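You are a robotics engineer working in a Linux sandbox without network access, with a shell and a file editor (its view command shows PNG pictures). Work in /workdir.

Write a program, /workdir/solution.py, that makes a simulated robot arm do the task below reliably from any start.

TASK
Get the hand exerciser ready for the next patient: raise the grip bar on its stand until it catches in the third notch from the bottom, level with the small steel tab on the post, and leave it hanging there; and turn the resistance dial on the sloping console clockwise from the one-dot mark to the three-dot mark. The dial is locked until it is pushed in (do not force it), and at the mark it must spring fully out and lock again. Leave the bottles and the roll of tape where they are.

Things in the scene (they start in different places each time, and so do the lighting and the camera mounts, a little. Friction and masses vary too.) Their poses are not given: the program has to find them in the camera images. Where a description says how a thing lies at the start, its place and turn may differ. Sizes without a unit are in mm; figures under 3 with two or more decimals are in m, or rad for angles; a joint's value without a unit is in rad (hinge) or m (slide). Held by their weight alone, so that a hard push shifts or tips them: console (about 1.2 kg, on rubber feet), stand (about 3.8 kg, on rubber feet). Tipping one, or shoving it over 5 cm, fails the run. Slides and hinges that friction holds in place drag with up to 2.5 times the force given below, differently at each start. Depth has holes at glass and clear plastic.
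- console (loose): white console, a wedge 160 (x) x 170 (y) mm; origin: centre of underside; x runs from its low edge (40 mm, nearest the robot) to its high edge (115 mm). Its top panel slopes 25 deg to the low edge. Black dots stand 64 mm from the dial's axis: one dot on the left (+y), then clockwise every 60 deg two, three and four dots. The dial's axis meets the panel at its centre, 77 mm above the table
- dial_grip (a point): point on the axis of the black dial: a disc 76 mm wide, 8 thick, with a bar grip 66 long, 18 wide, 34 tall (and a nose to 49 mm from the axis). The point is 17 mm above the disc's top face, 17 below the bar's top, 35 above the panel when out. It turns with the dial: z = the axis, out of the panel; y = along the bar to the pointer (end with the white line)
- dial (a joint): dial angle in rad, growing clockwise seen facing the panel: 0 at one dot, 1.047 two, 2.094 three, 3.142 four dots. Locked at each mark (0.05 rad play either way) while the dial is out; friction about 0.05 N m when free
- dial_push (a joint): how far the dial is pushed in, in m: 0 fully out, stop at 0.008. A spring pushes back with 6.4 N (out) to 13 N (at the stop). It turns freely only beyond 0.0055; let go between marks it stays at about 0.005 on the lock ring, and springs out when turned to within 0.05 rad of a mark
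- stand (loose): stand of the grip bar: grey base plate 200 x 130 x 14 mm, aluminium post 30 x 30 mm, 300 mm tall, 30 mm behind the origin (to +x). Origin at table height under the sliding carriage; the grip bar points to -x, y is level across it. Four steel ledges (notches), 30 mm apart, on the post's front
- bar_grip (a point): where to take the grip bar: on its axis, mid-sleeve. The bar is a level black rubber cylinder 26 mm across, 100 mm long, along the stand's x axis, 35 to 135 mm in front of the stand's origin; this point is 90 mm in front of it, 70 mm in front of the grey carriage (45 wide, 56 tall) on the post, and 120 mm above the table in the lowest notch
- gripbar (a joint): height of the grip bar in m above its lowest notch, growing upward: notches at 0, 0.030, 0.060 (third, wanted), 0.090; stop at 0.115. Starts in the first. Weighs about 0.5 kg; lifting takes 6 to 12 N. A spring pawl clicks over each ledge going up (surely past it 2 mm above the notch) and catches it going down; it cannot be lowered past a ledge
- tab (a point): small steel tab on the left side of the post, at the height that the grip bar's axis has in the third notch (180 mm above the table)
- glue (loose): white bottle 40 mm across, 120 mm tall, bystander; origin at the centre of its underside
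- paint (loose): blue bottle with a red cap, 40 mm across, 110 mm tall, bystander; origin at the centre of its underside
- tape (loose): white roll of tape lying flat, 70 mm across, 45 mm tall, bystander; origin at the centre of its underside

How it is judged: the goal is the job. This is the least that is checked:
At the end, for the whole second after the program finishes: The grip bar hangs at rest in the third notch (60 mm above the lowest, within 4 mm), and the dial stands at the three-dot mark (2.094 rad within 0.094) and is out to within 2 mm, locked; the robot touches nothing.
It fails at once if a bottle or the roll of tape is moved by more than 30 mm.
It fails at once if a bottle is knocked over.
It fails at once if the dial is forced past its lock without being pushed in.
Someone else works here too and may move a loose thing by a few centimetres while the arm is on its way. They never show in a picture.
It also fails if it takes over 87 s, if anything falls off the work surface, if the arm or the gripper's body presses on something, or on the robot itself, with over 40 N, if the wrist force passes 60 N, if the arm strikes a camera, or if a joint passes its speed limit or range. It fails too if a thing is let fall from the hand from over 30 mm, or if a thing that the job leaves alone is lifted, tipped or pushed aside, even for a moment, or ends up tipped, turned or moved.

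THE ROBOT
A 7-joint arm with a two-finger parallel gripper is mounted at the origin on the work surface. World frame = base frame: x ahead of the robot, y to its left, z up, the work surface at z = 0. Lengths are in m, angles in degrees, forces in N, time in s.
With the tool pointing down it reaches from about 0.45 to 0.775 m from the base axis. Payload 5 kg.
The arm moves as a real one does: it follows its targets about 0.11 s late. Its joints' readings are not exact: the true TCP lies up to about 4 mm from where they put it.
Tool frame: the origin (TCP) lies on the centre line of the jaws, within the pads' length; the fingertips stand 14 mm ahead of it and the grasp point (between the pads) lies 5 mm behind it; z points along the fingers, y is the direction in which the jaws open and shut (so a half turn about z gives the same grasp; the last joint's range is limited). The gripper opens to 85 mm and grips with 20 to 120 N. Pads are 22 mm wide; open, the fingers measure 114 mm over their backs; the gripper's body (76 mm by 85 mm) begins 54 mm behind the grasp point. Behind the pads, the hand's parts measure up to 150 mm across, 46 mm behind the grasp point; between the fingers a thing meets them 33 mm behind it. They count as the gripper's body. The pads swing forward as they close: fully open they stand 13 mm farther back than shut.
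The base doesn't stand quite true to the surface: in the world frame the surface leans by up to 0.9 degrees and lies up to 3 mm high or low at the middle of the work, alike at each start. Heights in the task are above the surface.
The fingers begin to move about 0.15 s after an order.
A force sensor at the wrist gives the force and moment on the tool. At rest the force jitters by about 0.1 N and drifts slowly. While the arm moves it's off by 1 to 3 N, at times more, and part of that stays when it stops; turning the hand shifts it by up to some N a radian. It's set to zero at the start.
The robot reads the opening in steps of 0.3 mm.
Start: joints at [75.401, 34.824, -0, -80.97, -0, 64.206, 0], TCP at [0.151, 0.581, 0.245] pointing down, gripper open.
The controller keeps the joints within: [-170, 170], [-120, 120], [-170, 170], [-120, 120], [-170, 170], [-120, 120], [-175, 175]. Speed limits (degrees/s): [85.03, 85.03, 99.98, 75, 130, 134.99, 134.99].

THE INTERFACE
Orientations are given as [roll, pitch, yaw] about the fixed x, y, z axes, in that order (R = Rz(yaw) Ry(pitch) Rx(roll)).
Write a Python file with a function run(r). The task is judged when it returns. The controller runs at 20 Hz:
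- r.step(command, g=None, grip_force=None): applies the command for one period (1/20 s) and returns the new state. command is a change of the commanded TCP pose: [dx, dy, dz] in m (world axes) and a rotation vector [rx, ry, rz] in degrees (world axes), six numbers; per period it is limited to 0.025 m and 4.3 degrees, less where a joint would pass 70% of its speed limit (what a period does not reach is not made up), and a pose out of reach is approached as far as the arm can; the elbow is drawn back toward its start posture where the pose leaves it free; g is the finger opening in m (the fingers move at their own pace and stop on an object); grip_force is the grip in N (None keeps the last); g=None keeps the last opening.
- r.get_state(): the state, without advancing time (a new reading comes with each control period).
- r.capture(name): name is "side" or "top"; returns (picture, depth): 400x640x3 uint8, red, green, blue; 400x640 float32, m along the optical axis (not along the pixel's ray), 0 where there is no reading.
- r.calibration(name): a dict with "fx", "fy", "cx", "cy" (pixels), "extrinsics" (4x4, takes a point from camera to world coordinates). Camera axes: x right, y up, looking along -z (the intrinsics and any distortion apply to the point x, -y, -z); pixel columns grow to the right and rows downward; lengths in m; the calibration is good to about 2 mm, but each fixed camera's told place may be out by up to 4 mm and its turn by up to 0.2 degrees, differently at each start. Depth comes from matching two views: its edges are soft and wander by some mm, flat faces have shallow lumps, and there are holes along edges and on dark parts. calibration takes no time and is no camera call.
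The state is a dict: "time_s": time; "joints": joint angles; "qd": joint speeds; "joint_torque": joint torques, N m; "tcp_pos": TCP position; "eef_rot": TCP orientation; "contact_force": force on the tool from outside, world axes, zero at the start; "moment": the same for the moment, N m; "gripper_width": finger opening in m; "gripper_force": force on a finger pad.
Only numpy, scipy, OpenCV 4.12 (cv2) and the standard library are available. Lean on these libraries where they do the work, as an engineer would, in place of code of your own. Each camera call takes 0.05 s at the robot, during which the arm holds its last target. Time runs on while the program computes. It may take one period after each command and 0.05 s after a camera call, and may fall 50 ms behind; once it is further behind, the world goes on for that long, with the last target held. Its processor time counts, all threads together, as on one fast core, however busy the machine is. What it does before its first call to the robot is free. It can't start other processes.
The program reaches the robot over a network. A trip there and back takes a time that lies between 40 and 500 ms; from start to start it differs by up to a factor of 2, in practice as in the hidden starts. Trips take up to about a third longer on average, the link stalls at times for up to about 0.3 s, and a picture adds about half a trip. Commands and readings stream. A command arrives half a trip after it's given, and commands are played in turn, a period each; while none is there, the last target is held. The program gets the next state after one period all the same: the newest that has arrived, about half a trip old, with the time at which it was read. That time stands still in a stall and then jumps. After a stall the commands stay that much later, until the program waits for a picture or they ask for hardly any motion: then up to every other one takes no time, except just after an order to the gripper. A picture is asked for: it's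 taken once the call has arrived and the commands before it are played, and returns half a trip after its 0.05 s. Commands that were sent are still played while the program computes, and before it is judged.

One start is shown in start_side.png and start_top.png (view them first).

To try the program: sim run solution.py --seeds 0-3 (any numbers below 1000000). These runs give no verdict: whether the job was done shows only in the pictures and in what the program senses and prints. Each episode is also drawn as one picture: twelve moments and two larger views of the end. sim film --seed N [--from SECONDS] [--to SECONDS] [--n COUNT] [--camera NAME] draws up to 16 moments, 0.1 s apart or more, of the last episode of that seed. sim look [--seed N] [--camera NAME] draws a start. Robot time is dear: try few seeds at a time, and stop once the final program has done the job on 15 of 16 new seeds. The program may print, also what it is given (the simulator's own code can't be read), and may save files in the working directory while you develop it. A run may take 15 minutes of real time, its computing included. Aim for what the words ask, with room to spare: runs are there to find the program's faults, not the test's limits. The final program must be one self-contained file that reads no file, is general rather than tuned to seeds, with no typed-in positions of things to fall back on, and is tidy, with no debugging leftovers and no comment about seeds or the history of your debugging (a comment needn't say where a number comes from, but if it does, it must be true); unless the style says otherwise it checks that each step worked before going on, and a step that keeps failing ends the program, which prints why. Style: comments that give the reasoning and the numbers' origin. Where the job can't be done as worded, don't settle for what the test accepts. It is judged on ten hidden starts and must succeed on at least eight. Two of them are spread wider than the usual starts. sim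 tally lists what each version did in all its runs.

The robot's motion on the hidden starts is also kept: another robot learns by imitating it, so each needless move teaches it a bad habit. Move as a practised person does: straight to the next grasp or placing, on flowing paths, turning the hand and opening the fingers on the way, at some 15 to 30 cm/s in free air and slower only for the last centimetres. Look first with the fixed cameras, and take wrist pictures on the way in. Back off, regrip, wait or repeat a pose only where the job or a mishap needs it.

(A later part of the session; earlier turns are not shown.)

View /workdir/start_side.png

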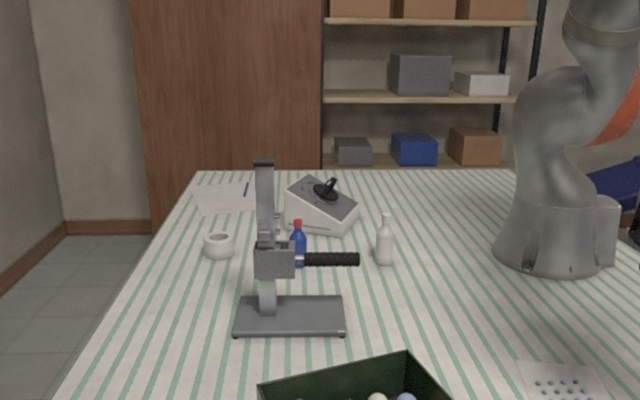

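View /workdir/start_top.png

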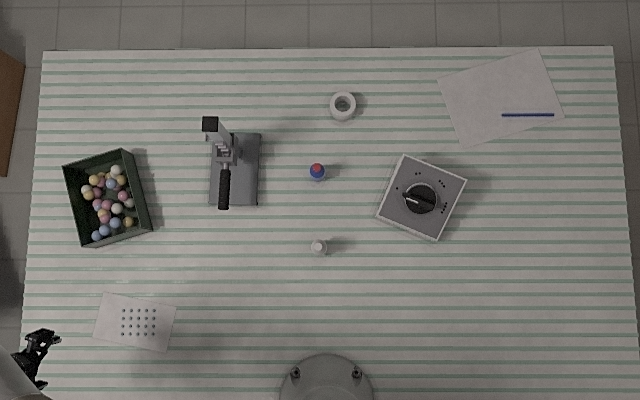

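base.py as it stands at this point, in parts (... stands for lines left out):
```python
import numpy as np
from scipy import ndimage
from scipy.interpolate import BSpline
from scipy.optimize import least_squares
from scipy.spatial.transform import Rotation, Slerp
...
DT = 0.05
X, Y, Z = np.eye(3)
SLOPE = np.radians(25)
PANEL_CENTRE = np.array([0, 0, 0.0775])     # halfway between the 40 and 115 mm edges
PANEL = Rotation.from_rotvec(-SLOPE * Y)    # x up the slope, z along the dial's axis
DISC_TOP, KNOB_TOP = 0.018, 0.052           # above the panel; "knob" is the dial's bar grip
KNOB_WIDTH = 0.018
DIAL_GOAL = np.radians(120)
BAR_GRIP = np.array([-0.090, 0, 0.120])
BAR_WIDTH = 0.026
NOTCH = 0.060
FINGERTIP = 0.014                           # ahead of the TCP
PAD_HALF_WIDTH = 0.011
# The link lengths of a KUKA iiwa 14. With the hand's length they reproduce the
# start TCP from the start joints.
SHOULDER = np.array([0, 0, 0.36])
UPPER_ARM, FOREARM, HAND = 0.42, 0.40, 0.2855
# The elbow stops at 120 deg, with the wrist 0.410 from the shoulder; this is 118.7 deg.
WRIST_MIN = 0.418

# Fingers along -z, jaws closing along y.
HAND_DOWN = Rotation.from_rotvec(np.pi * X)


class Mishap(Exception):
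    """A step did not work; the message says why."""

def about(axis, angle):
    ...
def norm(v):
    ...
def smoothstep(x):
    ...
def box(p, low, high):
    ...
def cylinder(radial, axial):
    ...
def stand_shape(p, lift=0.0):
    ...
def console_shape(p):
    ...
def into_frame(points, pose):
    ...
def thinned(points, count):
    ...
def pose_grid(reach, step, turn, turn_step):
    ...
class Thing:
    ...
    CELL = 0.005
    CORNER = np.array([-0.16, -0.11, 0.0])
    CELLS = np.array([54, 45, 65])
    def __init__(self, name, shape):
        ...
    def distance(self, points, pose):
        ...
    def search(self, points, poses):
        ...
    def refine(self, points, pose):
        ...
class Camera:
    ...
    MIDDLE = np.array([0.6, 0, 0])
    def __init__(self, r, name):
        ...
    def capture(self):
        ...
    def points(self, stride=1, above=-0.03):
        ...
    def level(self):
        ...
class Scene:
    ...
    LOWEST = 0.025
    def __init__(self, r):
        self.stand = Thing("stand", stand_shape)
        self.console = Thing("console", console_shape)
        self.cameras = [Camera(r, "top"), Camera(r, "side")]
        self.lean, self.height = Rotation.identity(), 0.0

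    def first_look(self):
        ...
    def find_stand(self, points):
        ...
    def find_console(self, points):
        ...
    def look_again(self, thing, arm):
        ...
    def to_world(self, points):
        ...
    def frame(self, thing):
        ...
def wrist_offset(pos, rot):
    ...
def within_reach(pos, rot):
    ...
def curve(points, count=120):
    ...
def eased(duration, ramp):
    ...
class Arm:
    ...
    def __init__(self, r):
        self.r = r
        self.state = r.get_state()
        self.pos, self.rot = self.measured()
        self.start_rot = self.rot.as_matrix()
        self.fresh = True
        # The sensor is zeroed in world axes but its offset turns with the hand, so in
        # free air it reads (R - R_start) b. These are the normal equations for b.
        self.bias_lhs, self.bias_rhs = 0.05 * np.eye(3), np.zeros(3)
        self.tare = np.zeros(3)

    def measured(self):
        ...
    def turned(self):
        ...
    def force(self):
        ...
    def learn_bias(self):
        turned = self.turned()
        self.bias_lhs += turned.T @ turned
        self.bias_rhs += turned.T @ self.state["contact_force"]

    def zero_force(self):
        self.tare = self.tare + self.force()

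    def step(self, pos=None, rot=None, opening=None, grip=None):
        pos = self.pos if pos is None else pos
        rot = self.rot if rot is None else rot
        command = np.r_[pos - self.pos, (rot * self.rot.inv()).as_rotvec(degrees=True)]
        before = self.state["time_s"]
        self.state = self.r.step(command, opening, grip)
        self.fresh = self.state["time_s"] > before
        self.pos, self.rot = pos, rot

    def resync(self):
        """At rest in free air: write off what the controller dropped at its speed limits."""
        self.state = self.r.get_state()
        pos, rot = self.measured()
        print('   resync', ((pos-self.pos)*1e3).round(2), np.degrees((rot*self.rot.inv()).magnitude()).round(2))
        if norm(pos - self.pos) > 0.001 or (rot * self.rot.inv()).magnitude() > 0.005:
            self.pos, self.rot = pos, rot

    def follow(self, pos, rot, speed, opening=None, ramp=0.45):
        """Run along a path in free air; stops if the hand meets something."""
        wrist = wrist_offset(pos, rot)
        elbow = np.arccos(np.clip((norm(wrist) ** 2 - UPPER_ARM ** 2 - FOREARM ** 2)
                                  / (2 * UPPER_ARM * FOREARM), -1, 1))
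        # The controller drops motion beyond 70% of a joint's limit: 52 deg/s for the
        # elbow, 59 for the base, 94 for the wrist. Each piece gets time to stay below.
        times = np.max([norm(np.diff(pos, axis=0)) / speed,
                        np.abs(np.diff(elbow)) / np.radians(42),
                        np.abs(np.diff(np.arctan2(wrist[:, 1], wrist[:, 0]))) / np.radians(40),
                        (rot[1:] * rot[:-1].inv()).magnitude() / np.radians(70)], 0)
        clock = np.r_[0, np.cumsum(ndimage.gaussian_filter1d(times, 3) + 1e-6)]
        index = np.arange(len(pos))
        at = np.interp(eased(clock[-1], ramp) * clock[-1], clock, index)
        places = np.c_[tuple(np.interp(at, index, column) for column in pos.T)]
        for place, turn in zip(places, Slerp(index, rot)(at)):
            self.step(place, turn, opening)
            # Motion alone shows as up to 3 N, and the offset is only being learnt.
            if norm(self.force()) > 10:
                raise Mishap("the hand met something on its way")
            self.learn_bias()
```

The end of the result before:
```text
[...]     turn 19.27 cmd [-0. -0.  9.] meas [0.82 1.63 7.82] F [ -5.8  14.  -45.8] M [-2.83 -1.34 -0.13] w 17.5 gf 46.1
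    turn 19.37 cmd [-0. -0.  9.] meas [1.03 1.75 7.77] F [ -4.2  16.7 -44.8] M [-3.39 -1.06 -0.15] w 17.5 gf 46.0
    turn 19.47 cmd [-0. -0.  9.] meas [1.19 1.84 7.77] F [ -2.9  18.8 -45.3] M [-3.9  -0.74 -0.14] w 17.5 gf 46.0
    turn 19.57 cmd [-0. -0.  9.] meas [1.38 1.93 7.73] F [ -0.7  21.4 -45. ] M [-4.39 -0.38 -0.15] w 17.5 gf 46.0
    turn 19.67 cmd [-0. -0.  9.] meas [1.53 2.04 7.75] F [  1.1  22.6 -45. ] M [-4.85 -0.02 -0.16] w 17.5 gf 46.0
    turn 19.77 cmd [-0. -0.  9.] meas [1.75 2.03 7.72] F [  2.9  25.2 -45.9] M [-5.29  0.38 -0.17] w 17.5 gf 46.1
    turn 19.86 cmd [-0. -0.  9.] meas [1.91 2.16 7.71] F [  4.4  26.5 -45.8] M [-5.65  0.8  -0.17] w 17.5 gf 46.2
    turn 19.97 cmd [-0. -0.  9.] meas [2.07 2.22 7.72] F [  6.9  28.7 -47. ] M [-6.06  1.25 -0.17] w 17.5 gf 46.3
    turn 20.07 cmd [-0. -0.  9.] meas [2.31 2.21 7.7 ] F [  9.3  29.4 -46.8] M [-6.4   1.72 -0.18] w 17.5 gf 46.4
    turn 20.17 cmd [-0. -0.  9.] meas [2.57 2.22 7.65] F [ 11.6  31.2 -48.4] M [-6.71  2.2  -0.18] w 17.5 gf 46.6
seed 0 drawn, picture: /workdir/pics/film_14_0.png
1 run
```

```bash
cd /workdir; cat > kin.py <<'E'
from base import *
import pickle
AX=[Z,Y,Z,-Y,Z,Y,Z]; LN=[.36,0,.42,0,.40,0,.2855]
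Q0=np.radians([75.401,34.824,0,-80.97,0,64.206,0]); VL=np.radians([85,85,100,75,130,135,135])
def rm(a,t): return cv2.Rodrigues(np.array(a*t,float))[0]
import cv2
def fk(q):
    R=np.eye(3);p=np.zeros(3);A=[];P=[]
    for a,l,t in zip(AX,LN,q):
        A.append(R@a);P.append(p);R=R@rm(a,t);p=p+R[:,2]*l
    A=np.array(A);P=np.array(P)
    return p,R@rm(Z,np.pi),np.vstack([np.cross(A,p-P).T,A.T])
def ik(q,p,R,k=.02):
    for it in range(2):
        p0,R0,J=fk(q); e=np.r_[p-p0,cv2.Rodrigues(R@R0.T)[0].ravel()]
        Ji=J.T@np.linalg.inv(J@J.T+1e-5*np.eye(6)); q=q+Ji@e
        if it==0: q=q+k*(np.eye(7)-Ji@J)@(Q0-q)
    return q
if __name__=='__main__':
    np.set_printoptions(precision=0,suppress=True,linewidth=200)
    L=pickle.load(open('data/probe.pkl','rb'))
    for k in(.015,.025,.04):
        q=Q0; out=[]
        for i,(d,g,s) in enumerate(L):
            q=ik(q,s['tcp_pos'],Rotation.from_euler('xyz',s['eef_rot'],degrees=True).as_matrix(),k)
            if i in(44,120,168,280): out.append(np.degrees(q)-s['joints'])
        print(k,*out)
    # tilt needed
    al,be=[a.ravel() for a in np.meshgrid(np.radians(np.arange(-35,36,1)),np.radians(np.arange(0,30,1)))]
    for r in (.46,.48,.50,.52,.54,.56):
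        row=[]
        for rel in (-60,-45,-30,-15,0,15,30,45,60):
            D=about(Z,np.radians(-rel))*PANEL; g=np.array([r,0,.0775])+.039*D.apply(Z)
            back=np.c_[np.sin(be),np.cos(be)*np.sin(al),np.cos(be)*np.cos(al)]
            d=np.min([norm(g+HAND*(D*about(Z,-t)).apply(back)-SHOULDER) for t in np.radians(np.arange(0,126,5))],0)
            c=np.where(d>=WRIST_MIN,al**2+(4*be)**2,1e9); i=c.argmin(); row.append('%4.0f/%-3.0f'%(np.degrees(al[i]),np.degrees(be[i])) if c[i]<1e9 else '   --   ')
        print(r,*row)
E
python3 kin.py
```

```text
0.015 [-3.  1.  5.  0. -3.  0.  2.] [ 0.  0. -0.  0.  0.  0. -0.] [ 4. -0. -6.  0.  4. -0. -3.] [-0.  0.  1. -0. -1.  0.  1.]
0.025 [-3.  1.  5.  0. -3.  0.  2.] [ 0.  0. -0.  0.  0.  0. -0.] [ 4. -0. -6.  0.  4. -0. -3.] [-0.  0.  0. -0. -0.  0.  0.]
0.04 [-3.  1.  5.  0. -3.  0.  2.] [ 0.  0. -0.  0.  0.  0. -0.] [ 4. -0. -6.  0.  4. -0. -3.] [-0.  0.  0. -0. -0.  0.  0.]
0.46   -1/4      0/16     8/23    34/19    35/9     29/2     33/0      --       --   
0.48    0/0      0/10     6/18    34/15    34/5     24/2     26/0     32/0      0/0  
0.5    0/0      0/2      4/12    34/11    30/3     19/1     18/0     17/0      0/0  
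0.52    0/0      0/0      2/5      8/9     19/4     12/1      8/0      0/0      0/0  
0.54    0/0      0/0      0/0      3/4      6/3      5/0      0/0      0/0      0/0  
0.56    0/0      0/0      0/0      0/0      0/0      0/0      0/0      0/0      0/0
```

```bash
cd /workdir; cat > jobs.py <<'E'


# --------------------------------------------------------------------- grasps

class Grasp:
    """A TCP pose, the direction in which the hand leaves it, and the width of what it holds."""
    # Room at each side of the thing on the way down: cameras and arm together may
    # be out by about 10 mm.
    ROOM = 0.012

    def __init__(self, pos, rot, out, width, force):
        self.pos, self.rot, self.out, self.width, self.force = pos, rot, out, width, force
        self.opening = width + 2 * self.ROOM
        # Here the fingertips are some 30 mm above the thing.
        self.hover = pos + 0.055 * out


def bar_grasp(scene):
    """From straight above, which leaves 60 mm between the gripper's body and the post."""
    origin, frame = scene.frame(scene.stand)
    pos = origin + frame.apply(BAR_GRIP)
    return Grasp(pos, within_reach(pos, frame * HAND_DOWN), frame.apply(Z), BAR_WIDTH, 40)


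def dial_grasp(scene):
    """Across the knob and along the dial's axis, or as near to that as the arm can.

    The panel faces the robot, so at a near console the wrist would have to come closer
    than the elbow allows. The hand then leans, and keeps that lean relative to the dial
    all through the turn. Leaning along the knob keeps the pads flat on it; leaning
    across it leaves only edges in contact, so that counts three times as much.
    """
    origin, frame = scene.frame(scene.console)
    centre, panel = origin + frame.apply(PANEL_CENTRE), frame * PANEL
    axis = panel.apply(Z)
    along, across = np.radians(np.mgrid[-25:26, 0:26]).reshape(2, -1)
    back = np.c_[np.sin(across), np.cos(across) * np.sin(along), np.cos(across) * np.cos(along)]
    # The pads reach 24 mm down the 34 mm knob; less if they lean across it, so that
    # the two edges in contact stay nearly opposite each other.
    depth = np.maximum(0.024 - 0.04 * across, 0.016)
    middle = np.outer(KNOB_TOP - depth / 2, Z)
    tips_ahead = depth / 2 * np.cos(across) - KNOB_WIDTH / 2 * np.sin(across)
    tcp = middle + back * (FINGERTIP - tips_ahead)[:, None]
    # Checked a little beyond the mark, to leave room for finding it.
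    span = np.min([norm(centre + (panel * about(Z, -turn)).apply(tcp + HAND * back) - SHOULDER)
                   for turn in np.linspace(0, DIAL_GOAL + 0.15, 10)], 0)
    shortfall = np.maximum(WRIST_MIN - span, 0)
    i = np.argmin(along ** 2 + (3 * across) ** 2 + 1000 * shortfall)
    if shortfall[i] > 0.005:
        raise Mishap("the console stands too near the robot to turn its dial")
    lean = about(X, -along[i]) * about(Y, across[i])
    rot = panel * lean * about(Z, np.pi / 2) * HAND_DOWN
    width = KNOB_WIDTH * np.cos(across[i]) + depth[i] * np.sin(across[i])
    print('   lean', np.degrees([along[i], across[i]]))
    return Grasp(centre + panel.apply(tcp[i]), rot, axis, width, 40)


def turning(start, end, progress):
    return Slerp([0, 1], Rotation.concatenate([start, end]))(smoothstep(progress))


def travel(arm, scene, grasp):
    """One sweep from the last grasp to above the next, bowed inward to clear the post."""
    # Balls (distance behind the TCP, radius) that cover fingers, gripper and wrist.
    behind, radius = np.array([[0, 0.05, 0.11, 0.17, 0.23, HAND],
                               [0.04, 0.075, 0.055, 0.055, 0.06, 0.08]])
    origin, frame = scene.frame(scene.stand)
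    start = [arm.pos]
    if arm.way_out is not None:
        start += [arm.pos + 0.04 * arm.way_out, arm.pos + 0.08 * arm.way_out]
    # The hand turns only once the fingers are clear of what they held.
    lead = 0.04 if len(start) > 1 else 0
    end = [grasp.hover + 0.05 * grasp.out, grasp.hover]
    middle = (start[-1] + end[0]) / 2
    inward = -middle * [1, 1, 0] / norm(middle[:2])
    best = np.inf
    for bow in np.arange(0, 0.25, 0.04):
        pos, run = curve(start + [middle + bow * inward] + end, 60)
        rot = within_reach(pos, turning(arm.rot, grasp.rot, (run - lead) / (run[-1] - lead)))
        balls = pos[:, None] - behind[:, None] * rot.apply(Z)[:, None]
        gap = stand_shape(frame.inv().apply(balls.reshape(-1, 3) - origin), scene.bar_lift)
        gap = (gap.reshape(len(pos), -1) - radius).min(1)
        # 60 mm allows for a stand moved meanwhile; near the ends less has to do.
        wanted = np.minimum(0.06, np.minimum(gap[0] + 0.2 * norm((pos - pos[0])[:, :2]),
                                             gap[-1] + 0.2 * norm((pos - pos[-1])[:, :2])))
        lacking = max((wanted - gap).max() - 0.003, 0)
        if run[-1] + 10 * lacking < best:
            best, path = run[-1] + 10 * lacking, (pos, rot)
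        if lacking == 0:
            break
    arm.way_out = None
    arm.follow(*path, speed=0.28, opening=grasp.opening)


def withdraw(arm, way_out, distance, guarded=True):
    pos, _ = curve([arm.pos, arm.pos + distance * way_out], 30)
    rot = within_reach(pos, turning(arm.rot, arm.rot, np.zeros(len(pos))))
    arm.follow(pos, rot, speed=0.16, ramp=0.3, guarded=guarded)


def descend(arm, grasp):
    """Down around the thing; any sideways correction is made while still above it."""
    aside = norm(np.cross(grasp.hover - arm.pos, grasp.out))
    above = [grasp.hover] * 2 if aside > 0.005 else [grasp.hover - 0.015 * grasp.out]
    pos, run = curve([arm.pos] + above + [grasp.pos], 60)
    rot = turning(arm.rot, grasp.rot, run / (run[-1] - 0.025))
    arm.follow(pos, within_reach(pos, rot), speed=0.10, opening=grasp.opening, ramp=0.35)


def close_on(arm, grasp):
    """Close the jaws and centre the hand by touch.

    The arm is stiff enough (about 7 N/mm sideways, measured) to drag the thing to
    wherever the jaws meet. But when one pad touches, the opening left tells how far
    off centre the hand is, and the hand steps over by that much.
    """
    jaws, start = arm.rot.apply(Y), arm.pos
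    opening, rate, zeroed, held = grasp.opening, 0.025, False, 0
    for _ in range(round(4 / DT)):
        pad, width = arm.state["gripper_force"], arm.state["gripper_width"]
        if pad < 0.3 and arm.arrived():
            arm.zero_force()
            zeroed = True
        gripping = pad > 0.7 * grasp.force
        push = arm.force() @ jaws
        shift = 0.0
        if zeroed and pad > 0.3 and abs(push) > 1:
            slack = 0 if gripping else max(width - grasp.width, 0) / 2
            shift = (arm.relaxed() - arm.pos) @ jaws + np.sign(push) * slack
            shift = np.clip(0.7 * shift, -0.0025, 0.0025)
        # Past the thing's width the jaws are sent shut, so that the full grip builds up.
        opening = opening - rate * DT if opening > grasp.width - 0.002 else 0.0
        arm.step(arm.pos + shift * jaws, opening=opening, grip=grasp.force)
        held = held + 1 if gripping else 0
        if held >= 2 or width < grasp.width - 0.006:
            break
    width = arm.state["gripper_width"]
    print('   centred %.1f width %.1f of %.1f' % ((arm.pos - start) @ jaws * 1e3, width * 1e3, grasp.width * 1e3))
    if held < 2 or abs(width - grasp.width) > 0.005:
        raise Mishap(f"the jaws closed to {width * 1000:.0f} mm, not {grasp.width * 1000:.0f}")


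def let_go(arm, grasp):
    """Open, and go on as soon as the pads are off the thing."""
    for _ in range(round(1.5 / DT)):
        arm.step(opening=grasp.opening + 0.006)
        if arm.state["gripper_width"] > grasp.width + 0.002 and arm.state["gripper_force"] < 1:
            arm.way_out = grasp.out
            return
    raise Mishap("the jaws do not open")


def take(arm, scene, thing, plan):
    """Go to a thing and grip it. It is sought again from just above, as it may have moved."""
    grasp = plan(scene)
    travel(arm, scene, grasp)
    for tries_left in (2, 1, 0):
        scene.look_again(thing, arm)
        arm.resync()
        arm.zero_force()
        grasp = plan(scene)
        try:
            descend(arm, grasp)
            close_on(arm, grasp)
            return grasp
        except Mishap as mishap:
            print(f"Missed the {thing.name}: {mishap}.")
            if arm.state["gripper_width"] < grasp.opening - 0.002:
                let_go(arm, grasp)
            withdraw(arm, grasp.out, max((grasp.hover - arm.pos) @ grasp.out, 0.02), guarded=False)
            if not tries_left:
                raise Mishap(f"the {thing.name} could not be gripped in three tries") from None


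# ------------------------------------------------------------------- the jobs

def slide(arm, grasp, origin, level, speed, stop):
    """Move the held thing along grasp.out to a level counted from origin, giving way sideways.

    Ends early, returning True, once stop(force along grasp.out) holds. Otherwise it
    returns as the last command goes out, so that the next move can flow on from it.
    """
    first = (arm.pos - origin) @ grasp.out
    for share in eased(abs(level - first) / speed + DT, 0.25):
        rise = first + share * (level - first) - (arm.pos - origin) @ grasp.out
        arm.step(arm.pos + rise * grasp.out + arm.give(arm.relaxed() - arm.pos, grasp.out))
        if stop(arm.force() @ grasp.out):
            return True
    return False


def catch_up(arm, grasp, stop):
    """Wait until the readings show the last command's level; True if stop() holds first."""
    for _ in range(round(0.8 / DT)):
        if stop(arm.force() @ grasp.out):
            return True
        if abs((arm.relaxed(ARM_GIVE_ALONG, inward=True) - arm.pos) @ grasp.out) < 0.0003:
            return False
        arm.step()
    return False


def raise_bar(arm, scene):
    grasp = take(arm, scene, scene.stand, bar_grasp)
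    origin = arm.pos

    def jammed(up):
        return up < -30        # lifting takes 12 N at most

    def resting(up):
        return up > 2          # a hanging bar pulls down, its friction being less than its weight

    # The pawl is past the ledge 2 mm above the notch and the next one is 30 mm higher.
    for beyond in (0.007, 0.016):
        stuck = slide(arm, grasp, origin, NOTCH + beyond, 0.08, jammed)
        # The arm is so stiff that the ledge has to be met at a creep.
        caught = (slide(arm, grasp, origin, NOTCH + 0.0005, 0.02, resting)
                  or slide(arm, grasp, origin, NOTCH - 0.004, 0.003, resting))
        level = (arm.measured()[0] - origin) @ grasp.out
        print('   bar', stuck, caught, level)
        if caught and abs(level - NOTCH) < 0.004:
            scene.bar_lift = NOTCH
            let_go(arm, grasp)
            return
        if stuck or caught:
            break
    # Whatever went wrong, the bar is set down on a ledge before it is let go.
    slide(arm, grasp, origin, -0.002, 0.004, resting)
    let_go(arm, grasp)
    raise Mishap("the grip bar did not catch in the third notch")


class DialTurner:
    """Turns the gripped, pushed-in dial about an axis that it refines by feel."""
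    # A little over the spring's 13 N, so that the dial rides lightly on its stop.
    PRESS = 16.0

    def __init__(self, arm, scene, grasp):
        self.arm, self.axis, self.start_rot = arm, grasp.out, arm.rot
        origin, frame = scene.frame(scene.console)
        # The seen axis, carried along with the step that centred the hand.
        self.start = arm.relaxed()
        self.seen = origin + frame.apply(PANEL_CENTRE) + self.start - grasp.pos
        self.pivot = self.seen
        self.lhs, self.rhs = 0.01 * np.eye(3), np.zeros(3)
        self.angle = 0.0
        self.idle_torque = self.torque()

    def clockwise(self, angle):
        return about(self.axis, -angle)

    def measured_angle(self):
        return -(self.arm.measured()[1] * self.start_rot.inv()).as_rotvec() @ self.axis

    def torque(self):
        return self.arm.moment_about(self.pivot) @ self.axis

    def refine_pivot(self):
        """A held point goes round the true axis: least squares for that axis' place."""
        turn = self.clockwise(self.measured_angle()).as_matrix()
        lever = np.eye(3) - turn
        self.lhs += lever.T @ lever
        self.rhs += lever.T @ (self.arm.relaxed() - self.seen - turn @ (self.start - self.seen))
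        self.pivot = self.seen + np.linalg.solve(self.lhs, self.rhs)

    def turn_to(self, goal):
        arm, first = self.arm, self.angle
        for share in eased(abs(goal - first) / np.radians(55) + DT, 0.5):
            # No new reading means a stalled link, and the turn is not made blind.
            while not arm.fresh:
                arm.step()
            self.refine_pivot()
            angle = first + share * (goal - first)
            pos = self.pivot + self.clockwise(angle - self.angle).apply(arm.pos - self.pivot)
            # The reading is some periods old, so it is turned on to the present angle.
            ahead = self.clockwise(angle - self.measured_angle())
            relaxed = self.pivot + ahead.apply(arm.relaxed() - self.pivot)
            # 0.003 mm/N a period is stable on the stop's 35 N/mm with up to 0.6 s of delay.
            press = arm.force() @ self.axis
            pos = pos + arm.give(relaxed - pos, self.axis) + 3e-6 * (press - self.PRESS) * self.axis
            arm.step(pos, self.clockwise(angle) * self.start_rot)
            self.angle = angle
            # Free, it takes at most 0.125 N m.
            if abs(self.torque() - self.idle_torque) > 0.6:
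                raise Mishap("the dial resists, and is not to be forced")
        print('   pivot', (self.start_rot.inv().apply(self.pivot - self.seen) * 1e3).round(1), np.degrees(self.measured_angle()))


def turn_dial(arm, scene):
    grasp = take(arm, scene, scene.console, dial_grasp)
    # Free beyond 5.5 mm, a hard stop at 8; the arm itself gives 0.3 mm under the spring.
    stroke = 0.0075

    def push_in(origin):
        def blocked(press):
            return press > 22

        if not slide(arm, grasp, origin, -stroke, 0.018, blocked):
            catch_up(arm, grasp, blocked)
        depth, press = (origin - arm.measured()[0]) @ grasp.out, arm.force() @ grasp.out
        print('   pushed', depth, press)
        # The spring gives 11 N at 5.5 mm; 3 N of that is allowed for the sensor.
        if depth < 0.006 or press < 8:
            raise Mishap(f"the dial went in {depth * 1000:.1f} mm, pushing back with {press:.0f} N")

    try:
        push_in(arm.pos)
        turner = DialTurner(arm, scene, grasp)
        # The notch is 0.1 rad wide, so these steps cannot pass over it.
        for offset in (0, 0.07, -0.07, 0.14, -0.14):
            turner.turn_to(DIAL_GOAL + offset)
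            origin = arm.pos + stroke * grasp.out
            # At a mark the spring follows the hand out, still with over 6 N. Between
            # marks the lock ring takes the spring's load at 5 mm and the force is gone.
            def unloaded(press):
                return press < 2.5

            on_ring = (slide(arm, grasp, origin, -0.001, 0.012, unloaded)
                       or catch_up(arm, grasp, unloaded))
            print('   out', on_ring, arm.force() @ grasp.out, np.degrees(turner.measured_angle()))
            if not on_ring:
                break
            push_in(origin)
        else:
            raise Mishap("the dial does not spring out at the three-dot mark")
        if abs(turner.measured_angle() - DIAL_GOAL) > 0.2:
            raise Mishap("the dial has locked at the wrong mark")
    finally:
        let_go(arm, grasp)


def run(r):
    scene = Scene(r)
    arm = Arm(r)
    try:
        scene.first_look()
        # The nearer thing first, so that the hand crosses the table once.
        jobs = [(scene.stand, raise_bar), (scene.console, turn_dial)]
        for _, job in sorted(jobs, key=lambda job: norm(job[0].pose[:2] - arm.pos[:2])):
            job(arm, scene)
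        print("Done: the bar hangs in the third notch and the dial is locked at three dots.")
    except Mishap as mishap:
        print(f"Stopped: {mishap}.")
    if arm.way_out is not None:
        withdraw(arm, arm.way_out, 0.08, guarded=False)
E
python3 - <<'E'
s=open('base.py').read()
s=s.replace('''# Fingers along -z''','''# Measured by pressing on the bar and the dial, in m/N: sideways the fingers bend by
# this much more than the joints' readings show, and along the tool the arm gives this much.
FINGER_GIVE, ARM_GIVE_ALONG = 0.00005, 0.000025

# Fingers along -z''')
s=s.replace('''        self.lean, self.height = Rotation.identity(), 0.0
''','''        self.lean, self.height = Rotation.identity(), 0.0
        self.bar_lift = 0.0
''')
s=s.replace('''        self.fresh = True
''','''        self.fresh = True
        self.way_out = None     # set while the open fingers stand around a thing
''')
s=s.replace('''    def step(self''','''    def moment_about(self, point):
        """The outside moment about a point. Both numbers were fitted to the sensor's readings:
        it sits 0.21 behind the TCP and shows the hand's weight as 1.05 N m when level."""
        pos, rot = self.measured()
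        tool = rot.apply(Z)
        return (self.state["moment"] + np.cross(pos - 0.21 * tool - point, self.force())
                - 1.05 * np.cross(tool, -Z))

    def relaxed(self):
        """Where the TCP would put no sideways load on what it holds. Made of readings
        alone, it does not depend on the link's delay."""
        return self.measured()[0] + FINGER_GIVE * self.force()

    def give(self, error, axis):
        """One period's share of a position error, less its part along an axis."""
        return 0.25 * self.fresh * (error - (error @ axis) * axis)

    def arrived(self):
        return norm(self.measured()[0] - self.pos) < 0.0005

    def step(self''')
s=s.replace("opening=None, ramp=0.45):","opening=None, ramp=0.45, guarded=True):")
s=s.replace('''            if norm(self.force()) > 10:
                raise Mishap("the hand met something on its way")
            self.learn_bias()
''','''            if guarded and norm(self.force()) > 10:
                raise Mishap("the hand met something on its way")
            if guarded and self.state["gripper_force"] < 0.3:
                self.learn_bias()
''')
j=open('jobs.py').read()
j=j.replace('''        if abs((arm.relaxed(ARM_GIVE_ALONG, inward=True) - arm.pos) @ grasp.out) < 0.0003:''','''        if abs((arm.measured()[0] - ARM_GIVE_ALONG * arm.force() - arm.pos) @ grasp.out) < 0.0005:''')
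open('solution.py','w').write(s+j)
E
cat > mock.py <<'E'
from kin import *
import solution as S,sys
S.print=lambda *a:None
def ik(q,p,R,k=.03):
    for it in range(2):
        p0,R0,J=fk(q); e=np.r_[p-p0,cv2.Rodrigues(R@R0.T)[0].ravel()]
        Ji=J.T@np.linalg.inv(J@J.T+1e-5*np.eye(6)); q=q+Ji@e
        if it==0: q=q+k*(np.eye(7)-Ji@J)[:,2]*(-q[2])
    return q
class R:
    def __init__(s): s.q=Q0; s.p,s.R,_=fk(Q0); s.t=0; s.Q=[Q0]; s.P=[s.p]
    def get_state(s): return dict(time_s=s.t,tcp_pos=s.p,eef_rot=Rotation.from_matrix(s.R).as_euler('xyz',degrees=True),contact_force=np.zeros(3),moment=np.zeros(3),gripper_force=0,gripper_width=.05)
    def step(s,c,g=None,f=None):
        s.p=s.p+c[:3]; s.R=Rotation.from_rotvec(c[3:],degrees=True).as_matrix()@s.R; s.t+=.05; s.q=ik(s.q,s.p,s.R); s.Q.append(s.q); s.P.append(s.p); return s.get_state()
class T: pass
if __name__=='__main__':
  np.set_printoptions(precision=2,suppress=True,linewidth=200)
  L=pickle.load(open('data/probe.pkl','rb'))
  for k in(.02,.04,.06):
    q=Q0; out=[]
    for i,(d,g,s) in enumerate(L):
        q=ik(q,s['tcp_pos'],Rotation.from_euler('xyz',s['eef_rot'],degrees=True).as_matrix(),k)
        if i in(44,120,168,280): out.append((np.degrees(q)-s['joints']).round())
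    print(k,*out)
  rng=np.random.default_rng(0); res=[]
  for n in range(200):
    sc=S.Scene.__new__(S.Scene); sc.lean=Rotation.identity(); sc.height=0; sc.bar_lift=0; sc.stand=T(); sc.console=T(); sg=rng.choice([-1,1])
    while 1:
      for t,s,lo in((sc.stand,sg,.52),(sc.console,-sg,.47)):
        r,a=rng.uniform(lo,.73),s*np.radians(rng.uniform(5,38)); t.pose=np.array([r*np.cos(a),r*np.sin(a),np.radians(rng.uniform(-40,40))])
      if norm(sc.stand.pose[:2]-sc.console.pose[:2])>.3: break
    r=R(); arm=S.Arm(r); ph=[]; gap=1
    try:
     for job in ('sc' if sg>0 else 'cs'):
        g=(S.bar_grasp if job=='s' else S.dial_grasp)(sc)
        S.travel(arm,sc,g); S.descend(arm,g)
        for i in range(30): arm.step()
        if job=='s': S.slide(arm,g,arm.pos,.06,.08,lambda f:0); sc.bar_lift=.06
        else:
            S.slide(arm,g,arm.pos,-.0075,.018,lambda f:0); S.DialTurner.PRESS=0; S.DialTurner.torque=lambda s:0; S.DialTurner.refine_pivot=lambda s:0; S.DialTurner(arm,sc,g).turn_to(S.DIAL_GOAL)
        for i in range(15): arm.step()
        arm.way_out=g.out
     S.withdraw(arm,g.out,.08)
    except S.Mishap as e: print(e,sc.console.pose); continue
    Q=np.array(r.Q); v=abs(np.diff(Q,axis=0)).max(0)/.05/VL; m=np.degrees(abs(Q).max(0)); res.append(np.r_[v,m,r.t,np.array(r.P)[:,2].max()])
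    c=sc.console.pose
    if v.max()>.69 or m[6]>160 or m[3]>119.3: print(n,sg,'r %.2f rel %.0f'%(norm(c[:2]),np.degrees(np.arctan2(c[1],c[0])-c[2])),v,m.round(),abs(np.diff(Q,axis=0)/VL).max(1).argmax(),len(Q))
  print(np.max(res,0),np.mean(res,0))
E
OMP_NUM_THREADS=1 python3 mock.py
```

```text
0.02 [-1.  0.  2.  0. -1.  0.  1.] [ 1.  0. -2.  0.  1.  0. -1.] [ 2. -0. -3.  0.  2. -0. -1.] [ 1. -1. -1. -0.  2. -0. -2.]
0.04 [ 0. -0. -1.  0.  0. -0. -0.] [-0. -0.  1.  0. -0. -0.  0.] [-0. -0.  0.  0. -0.  0.  0.] [ 3. -2. -5. -0.  6. -0. -5.]
0.06 [ 2. -0. -2.  0.  2. -0. -1.] [-2. -0.  4.  0. -3. -0.  2.] [-1.  0.  1.  0. -1.  0.  1.] [ 6. -3. -9. -0. 11. -0. -9.]
0 1 r 0.68 rel -44 [0.7  0.41 0.34 0.5  0.18 0.22 0.89] [ 75.  48.  26. 111.  48.  64. 158.] 177 349
1 1 r 0.68 rel -34 [0.71 0.38 0.37 0.3  0.15 0.26 0.84] [ 75.  46.  23. 100.  48.  64. 145.] 164 328
2 1 r 0.64 rel -16 [0.79 0.39 0.39 0.48 0.23 0.29 0.91] [ 75.  40.  19. 116.  54.  64. 123.] 164 330
3 -1 r 0.64 rel 37 [0.78 0.43 0.33 0.52 0.16 0.2  0.6 ] [ 75.  53.  29. 116.  30.  73.  78.] 201 350
4 1 r 0.60 rel -69 [0.69 0.36 0.21 0.47 0.29 0.21 1.01] [ 75.  45.  19. 117.  48.  64. 194.] 169 348
5 -1 r 0.62 rel 25 [0.7  0.45 0.28 0.35 0.15 0.26 0.49] [ 75.  42.  30. 114.  26.  64.  54.] 201 332
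7 1 r 0.51 rel -44 [0.71 0.36 0.3  0.55 0.3  0.23 1.  ] [ 75.  47.  27. 119.  62.  64. 179.] 180 348
9 -1 r 0.60 rel 9 [0.71 0.4  0.27 0.52 0.18 0.3  0.48] [ 75.  52.  26. 117.  34.  72.  67.] 196 335
11 1 r 0.71 rel -27 [0.72 0.39 0.35 0.39 0.15 0.23 0.84] [ 75.  48.  20. 104.  46.  64. 134.] 157 326
13 1 r 0.59 rel -37 [0.77 0.33 0.29 0.48 0.26 0.28 0.88] [ 75.  48.  22. 114.  57.  65. 161.] 159 331
15 1 r 0.47 rel -31 [0.43 0.32 0.11 0.41 0.22 0.2  0.72] [ 75.  41.  16. 119.  55.  64. 116.] 170 336
16 1 r 0.56 rel -56 [0.61 0.41 0.18 0.47 0.33 0.2  1.02] [ 75.  39.  21. 119.  55.  64. 191.] 177 349
18 1 r 0.62 rel -8 [0.76 0.32 0.32 0.37 0.19 0.34 0.74] [ 75.  40.  21. 114.  50.  64. 102.] 162 325
19 -1 r 0.57 rel 16 [0.72 0.39 0.35 0.56 0.2  0.34 0.61] [ 75.  50.  32. 119.  27.  71.  75.] 195 339
the console stands too near the robot to turn its dial [ 0.41  0.26 -0.12]
23 1 r 0.55 rel -43 [0.64 0.37 0.18 0.38 0.34 0.25 0.9 ] [ 75.  38.  15. 119.  61.  64. 183.] 154 328
24 1 r 0.71 rel -59 [0.64 0.36 0.21 0.52 0.16 0.18 0.76] [ 75.  54.  17. 102.  45.  64. 175.] 166 344
25 1 r 0.52 rel -24 [0.55 0.33 0.13 0.49 0.2  0.23 0.78] [ 75.  47.  15. 119.  58.  65. 122.] 166 334
29 1 r 0.70 rel -54 [0.52 0.41 0.28 0.46 0.12 0.2  0.74] [ 75.  52.  30. 101.  44.  64. 167.] 176 348
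31 1 r 0.55 rel -25 [0.74 0.32 0.29 0.43 0.34 0.3  0.92] [ 75.  38.  17. 119.  66.  64. 155.] 167 336
32 1 r 0.52 rel -31 [0.61 0.32 0.14 0.51 0.25 0.25 0.89] [ 75.  44.  17. 119.  63.  64. 150.] 173 342
33 1 r 0.68 rel -46 [0.73 0.33 0.34 0.46 0.15 0.3  0.87] [ 75.  50.  23.  98.  48.  67. 163.] 173 339
37 1 r 0.68 rel -65 [0.68 0.36 0.27 0.48 0.15 0.21 0.88] [ 75.  52.  21. 100.  44.  64. 181.] 174 349
38 -1 r 0.67 rel 37 [0.69 0.43 0.25 0.49 0.18 0.22 0.51] [ 75.  50.  28. 117.  29.  71.  79.] 198 349
40 -1 r 0.58 rel 55 [0.76 0.47 0.3  0.44 0.22 0.18 0.75] [ 75.  44.  31. 119.  33.  64. 108.] 198 330
41 -1 r 0.70 rel 61 [0.76 0.43 0.32 0.57 0.14 0.21 0.79] [ 75.  55.  26. 105.  25.  72. 109.] 212 348
44 -1 r 0.62 rel -11 [0.71 0.4  0.28 0.38 0.25 0.26 0.59] [ 75.  38.  23. 116.  52.  64. 109.] 38 328
45 1 r 0.52 rel -16 [0.49 0.32 0.17 0.4  0.23 0.3  0.73] [ 75.  35.  19. 119.  51.  64.  95.] 157 329
46 1 r 0.48 rel -41 [0.48 0.38 0.12 0.54 0.18 0.17 0.85] [ 75.  48.  17. 119.  56.  65. 143.] 181 343
47 -1 r 0.62 rel -12 [0.71 0.37 0.31 0.47 0.27 0.35 0.55] [ 75.  45.  31. 119.  56.  66. 117.] 46 332
the console stands too near the robot to turn its dial [ 0.43  0.19 -0.43]
52 1 r 0.53 rel -41 [0.62 0.33 0.2  0.43 0.38 0.23 0.93] [ 75.  35.  20. 119.  65.  64. 187.] 170 336
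54 -1 r 0.68 rel 21 [0.75 0.42 0.38 0.44 0.15 0.34 0.64] [ 75.  50.  26. 103.  20.  71.  49.] 201 331
56 1 r 0.58 rel 6 [0.64 0.28 0.25 0.31 0.19 0.31 0.75] [ 75.  37.  28. 119.  37.  64.  68.] 166 334
57 1 r 0.55 rel -19 [0.72 0.34 0.29 0.52 0.29 0.28 0.92] [ 75.  52.  22. 119.  64.  68. 132.] 180 351
61 1 r 0.58 rel -41 [0.81 0.36 0.35 0.46 0.28 0.26 1.  ] [ 75.  44.  23. 113.  57.  64. 168.] 173 340
63 1 r 0.64 rel -50 [0.74 0.37 0.32 0.36 0.19 0.27 0.92] [ 75.  45.  21. 102.  50.  64. 171.] 170 337
64 1 r 0.66 rel -47 [0.76 0.39 0.34 0.45 0.22 0.2  0.96] [ 75.  46.  25. 112.  49.  64. 166.] 174 346
65 -1 r 0.71 rel 45 [0.7  0.43 0.32 0.52 0.11 0.18 0.68] [ 75.  53.  27. 105.  25.  64.  89.] 209 342
66 1 r 0.64 rel -40 [0.79 0.35 0.38 0.41 0.17 0.23 0.91] [ 75.  48.  29. 108.  50.  65. 154.] 181 349
67 1 r 0.67 rel -24 [0.81 0.36 0.39 0.32 0.17 0.22 0.89] [ 75.  44.  23. 110.  47.  64. 128.] 176 345
69 -1 r 0.63 rel 37 [0.75 0.44 0.31 0.35 0.15 0.22 0.57] [ 75.  45.  30. 112.  30.  64.  79.] 199 335
70 1 r 0.57 rel -63 [0.68 0.37 0.2  0.41 0.3  0.22 1.02] [ 75.  41.  16. 117.  52.  64. 193.] 162 337
72 1 r 0.70 rel -45 [0.64 0.36 0.24 0.43 0.18 0.21 0.74] [ 75.  50.  14. 106.  49.  64. 163.] 171 344
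74 -1 r 0.55 rel 30 [0.7  0.46 0.26 0.4  0.21 0.32 0.55] [ 75.  39.  34. 119.  38.  64.  69.] 191 337
78 1 r 0.53 rel -8 [0.51 0.3  0.17 0.33 0.23 0.25 0.71] [ 75.  39.  20. 119.  43.  64.  79.] 165 331
79 1 r 0.62 rel -57 [0.7  0.35 0.29 0.42 0.19 0.24 0.91] [ 75.  46.  24. 106.  49.  64. 180.] 173 343
83 1 r 0.59 rel -31 [0.73 0.38 0.26 0.46 0.38 0.24 0.86] [ 75.  38.  17. 119.  62.  64. 165.] 168 335
84 -1 r 0.70 rel 53 [0.7  0.44 0.3  0.52 0.13 0.18 0.68] [ 75.  54.  27. 103.  25.  64. 100.] 212 342
86 1 r 0.53 rel -30 [0.73 0.33 0.26 0.46 0.3  0.24 1.01] [ 75.  41.  17. 119.  64.  64. 153.] 168 332
87 1 r 0.64 rel -3 [0.69 0.3  0.27 0.32 0.18 0.27 0.68] [ 75.  45.  21. 113.  40.  64.  86.] 175 340
90 -1 r 0.59 rel 26 [0.77 0.47 0.33 0.37 0.21 0.28 0.62] [ 75.  39.  31. 119.  33.  64.  59.] 189 326
91 1 r 0.57 rel -19 [0.88 0.33 0.41 0.46 0.28 0.26 0.96] [ 75.  45.  22. 119.  59.  64. 127.] 175 340
94 -1 r 0.58 rel 40 [0.73 0.47 0.28 0.35 0.24 0.26 0.53] [ 75.  41.  31. 118.  36.  64.  88.] 187 322
the console stands too near the robot to turn its dial [ 0.43  0.22 -0.39]
96 -1 r 0.66 rel 49 [0.74 0.43 0.33 0.33 0.13 0.24 0.64] [ 75.  49.  29. 100.  28.  66.  96.] 202 330
98 1 r 0.54 rel -25 [0.62 0.33 0.25 0.36 0.37 0.26 0.74] [ 75.  38.  21. 119.  71.  64. 165.] 170 335
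the console stands too near the robot to turn its dial [ 0.42  0.23 -0.14]
103 1 r 0.62 rel -31 [0.72 0.34 0.25 0.38 0.27 0.23 0.77] [ 75.  44.  15. 116.  58.  64. 155.] 173 344
107 1 r 0.68 rel -41 [0.76 0.34 0.38 0.42 0.15 0.22 0.87] [ 75.  53.  33. 104.  45.  70. 150.] 170 341
108 -1 r 0.56 rel 22 [0.7  0.44 0.29 0.41 0.2  0.34 0.53] [ 75.  37.  33. 119.  33.  64.  49.] 190 324
110 1 r 0.57 rel -24 [0.75 0.32 0.28 0.49 0.29 0.28 0.87] [ 75.  49.  20. 119.  63.  66. 145.] 176 347
111 -1 r 0.58 rel -20 [0.75 0.38 0.32 0.45 0.31 0.28 0.7 ] [ 75.  44.  34. 119.  62.  65. 137.] 40 327
112 1 r 0.52 rel -60 [0.6  0.4  0.14 0.38 0.3  0.22 1.01] [ 75.  37.  16. 119.  56.  64. 199.] 162 334
113 1 r 0.58 rel -29 [0.76 0.39 0.35 0.45 0.43 0.25 0.97] [ 75.  36.  21. 119.  65.  64. 163.] 170 335
115 1 r 0.57 rel -64 [0.65 0.42 0.18 0.47 0.29 0.24 0.99] [ 75.  42.  17. 115.  52.  64. 194.] 166 337
the console stands too near the robot to turn its dial [ 0.43  0.19 -0.43]
117 -1 r 0.55 rel 56 [0.82 0.46 0.35 0.48 0.21 0.27 0.82] [ 75.  44.  31. 115.  34.  66. 112.] 205 333
118 1 r 0.69 rel -18 [0.76 0.32 0.37 0.34 0.17 0.25 0.82] [ 75.  48.  22. 102.  43.  66. 115.] 163 329
120 1 r 0.59 rel -58 [0.68 0.34 0.2  0.45 0.27 0.24 0.91] [ 75.  46.  16. 114.  52.  64. 187.] 166 343
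121 1 r 0.64 rel -50 [0.63 0.37 0.34 0.34 0.15 0.2  0.8 ] [ 75.  48.  37. 106.  46.  65. 163.] 181 353
123 1 r 0.70 rel -44 [0.67 0.39 0.33 0.46 0.13 0.2  0.84] [ 75.  50.  26. 103.  46.  64. 158.] 166 337
125 1 r 0.71 rel -57 [0.68 0.4  0.28 0.57 0.17 0.21 0.89] [ 75.  54.  19. 104.  45.  64. 173.] 161 336
127 -1 r 0.55 rel 14 [0.73 0.38 0.33 0.57 0.18 0.36 0.59] [ 75.  54.  22. 119.  30.  74.  68.] 197 339
128 1 r 0.56 rel -4 [0.79 0.29 0.47 0.31 0.24 0.26 0.95] [ 75.  43.  24. 119.  46.  64.  86.] 175 338
130 -1 r 0.58 rel 66 [0.72 0.45 0.26 0.48 0.22 0.18 0.76] [ 75.  46.  29. 119.  30.  64. 119.] 201 337
131 1 r 0.65 rel -49 [0.71 0.42 0.29 0.48 0.25 0.24 0.96] [ 75.  46.  18. 112.  51.  64. 172.] 165 336
132 1 r 0.62 rel -32 [0.81 0.39 0.35 0.4  0.38 0.22 1.  ] [ 75.  40.  19. 119.  58.  64. 158.] 165 334
134 -1 r 0.61 rel 27 [0.89 0.47 0.44 0.37 0.18 0.29 0.75] [ 75.  41.  31. 118.  31.  64.  60.] 192 325
135 1 r 0.64 rel -37 [0.76 0.37 0.4  0.38 0.17 0.21 0.87] [ 75.  50.  34. 108.  48.  67. 145.] 177 345
136 1 r 0.61 rel -47 [0.78 0.34 0.3  0.48 0.27 0.24 0.95] [ 75.  52.  25. 116.  52.  68. 170.] 172 348
137 1 r 0.65 rel -50 [0.73 0.4  0.28 0.43 0.25 0.22 0.96] [ 75.  46.  16. 110.  51.  64. 173.] 159 330
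138 -1 r 0.56 rel 62 [0.76 0.45 0.29 0.45 0.21 0.22 0.79] [ 75.  44.  30. 119.  32.  66. 117.] 207 341
139 1 r 0.57 rel -1 [0.71 0.3  0.35 0.36 0.21 0.28 0.84] [ 75.  46.  25. 119.  44.  64.  80.] 170 337
140 1 r 0.63 rel -16 [0.77 0.33 0.32 0.37 0.21 0.25 0.75] [ 75.  46.  17. 116.  53.  64. 121.] 175 341
the console stands too near the robot to turn its dial [ 0.41  0.26 -0.11]
145 1 r 0.58 rel -14 [0.78 0.33 0.34 0.39 0.29 0.3  0.74] [ 75.  38.  21. 119.  62.  64. 127.] 173 336
147 1 r 0.57 rel -30 [0.66 0.34 0.24 0.49 0.36 0.21 0.71] [ 75.  47.  17. 119.  65.  64. 166.] 176 342
148 1 r 0.70 rel -42 [0.8  0.35 0.37 0.44 0.17 0.22 0.92] [ 75.  52.  30. 108.  45.  68. 152.] 173 348
149 -1 r 0.56 rel 36 [0.76 0.47 0.3  0.48 0.23 0.25 0.52] [ 75.  45.  33. 119.  38.  67.  82.] 189 330
150 -1 r 0.67 rel 35 [0.72 0.45 0.34 0.4  0.12 0.23 0.63] [ 75.  48.  30. 108.  25.  64.  74.] 211 340
151 1 r 0.60 rel -14 [0.86 0.37 0.4  0.32 0.27 0.25 0.95] [ 75.  37.  19. 119.  55.  64. 115.] 162 329
155 -1 r 0.65 rel 39 [0.76 0.44 0.31 0.45 0.17 0.19 0.64] [ 75.  47.  29. 118.  30.  64.  82.] 199 341
156 1 r 0.73 rel -61 [0.63 0.38 0.28 0.55 0.12 0.2  0.83] [ 75.  56.  24.  96.  42.  64. 174.] 170 345
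161 1 r 0.59 rel -65 [0.71 0.32 0.24 0.49 0.22 0.25 0.93] [ 75.  48.  20. 108.  49.  65. 190.] 170 345
the console stands too near the robot to turn its dial [ 0.45  0.19 -0.39]
165 1 r 0.69 rel -9 [0.69 0.31 0.3  0.27 0.17 0.25 0.75] [ 75.  47.  19. 105.  38.  64.  97.] 167 335
166 1 r 0.55 rel -35 [0.73 0.38 0.28 0.41 0.37 0.26 0.99] [ 75.  35.  16. 119.  64.  64. 172.] 164 332
168 1 r 0.55 rel -29 [0.7  0.32 0.25 0.47 0.31 0.3  0.84] [ 75.  42.  16. 119.  65.  64. 162.] 165 336
169 1 r 0.72 rel -29 [0.67 0.39 0.3  0.48 0.17 0.25 0.8 ] [ 75.  50.  19. 114.  48.  64. 141.] 163 337
170 -1 r 0.58 rel 24 [0.8  0.46 0.36 0.38 0.18 0.32 0.59] [ 75.  39.  32. 118.  32.  64.  54.] 191 320
172 1 r 0.56 rel -40 [0.72 0.41 0.3  0.34 0.32 0.22 1.03] [ 75.  36.  21. 119.  60.  64. 172.] 175 341
174 -1 r 0.64 rel 42 [0.81 0.44 0.36 0.39 0.14 0.22 0.68] [ 75.  47.  30. 111.  29.  66.  86.] 206 343
175 1 r 0.47 rel -33 [0.42 0.34 0.1  0.48 0.22 0.19 0.73] [ 75.  43.  15. 119.  55.  64. 120.] 173 337
180 -1 r 0.56 rel 21 [0.77 0.4  0.32 0.41 0.19 0.33 0.65] [ 75.  41.  33. 119.  32.  64.  60.] 192 331
181 -1 r 0.71 rel 28 [0.7  0.44 0.34 0.46 0.13 0.24 0.64] [ 75.  51.  27. 105.  22.  64.  62.] 206 338
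182 -1 r 0.48 rel 61 [0.79 0.48 0.31 0.56 0.24 0.28 0.86] [ 75.  45.  32. 119.  38.  67. 124.] 203 330
183 1 r 0.50 rel -43 [0.58 0.32 0.16 0.41 0.29 0.23 0.96] [ 75.  35.  18. 119.  64.  64. 178.] 165 333
184 1 r 0.54 rel -47 [0.69 0.41 0.24 0.39 0.32 0.22 1.04] [ 75.  36.  17. 118.  59.  64. 184.] 164 330
185 1 r 0.48 rel -53 [0.48 0.37 0.16 0.55 0.21 0.21 0.84] [ 75.  48.  16. 119.  59.  65. 188.] 158 344
187 1 r 0.59 rel -63 [0.63 0.33 0.31 0.5  0.15 0.22 0.83] [ 75.  51.  34. 107.  47.  68. 182.] 183 357
190 1 r 0.54 rel -19 [0.62 0.32 0.24 0.47 0.29 0.26 0.69] [ 75.  47.  17. 119.  64.  64. 132.] 161 332
191 1 r 0.72 rel -38 [0.69 0.38 0.29 0.45 0.16 0.22 0.82] [ 75.  50.  19. 105.  47.  64. 151.] 154 328
192 1 r 0.62 rel -50 [0.71 0.35 0.35 0.45 0.16 0.22 0.87] [ 75.  50.  33. 107.  48.  67. 167.] 170 341
193 1 r 0.66 rel -50 [0.66 0.37 0.31 0.34 0.15 0.24 0.85] [ 75.  46.  23. 100.  49.  64. 169.] 169 336
194 -1 r 0.53 rel 72 [0.81 0.41 0.34 0.57 0.19 0.27 0.9 ] [ 75.  49.  29. 111.  31.  70. 130.] 197 325
196 1 r 0.55 rel -46 [0.73 0.38 0.33 0.37 0.28 0.2  0.99] [ 75.  43.  30. 119.  56.  64. 173.] 174 344
197 -1 r 0.51 rel 50 [0.73 0.51 0.28 0.43 0.2  0.27 0.75] [ 75.  38.  33. 119.  40.  64. 109.] 209 333
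199 1 r 0.68 rel -2 [0.64 0.32 0.29 0.35 0.18 0.24 0.71] [ 75.  43.  20. 106.  35.  64.  82.] 166 330
[  0.89   0.51   0.47   0.6    0.43   0.41   1.04  75.51  57.66  36.59 118.78  70.8   73.81 199.25  17.8    0.26] [  0.63   0.38   0.25   0.43   0.22   0.25   0.66  75.4   44.83  23.44 113.79  43.25  65.17 108.09  16.74   0.25]
```

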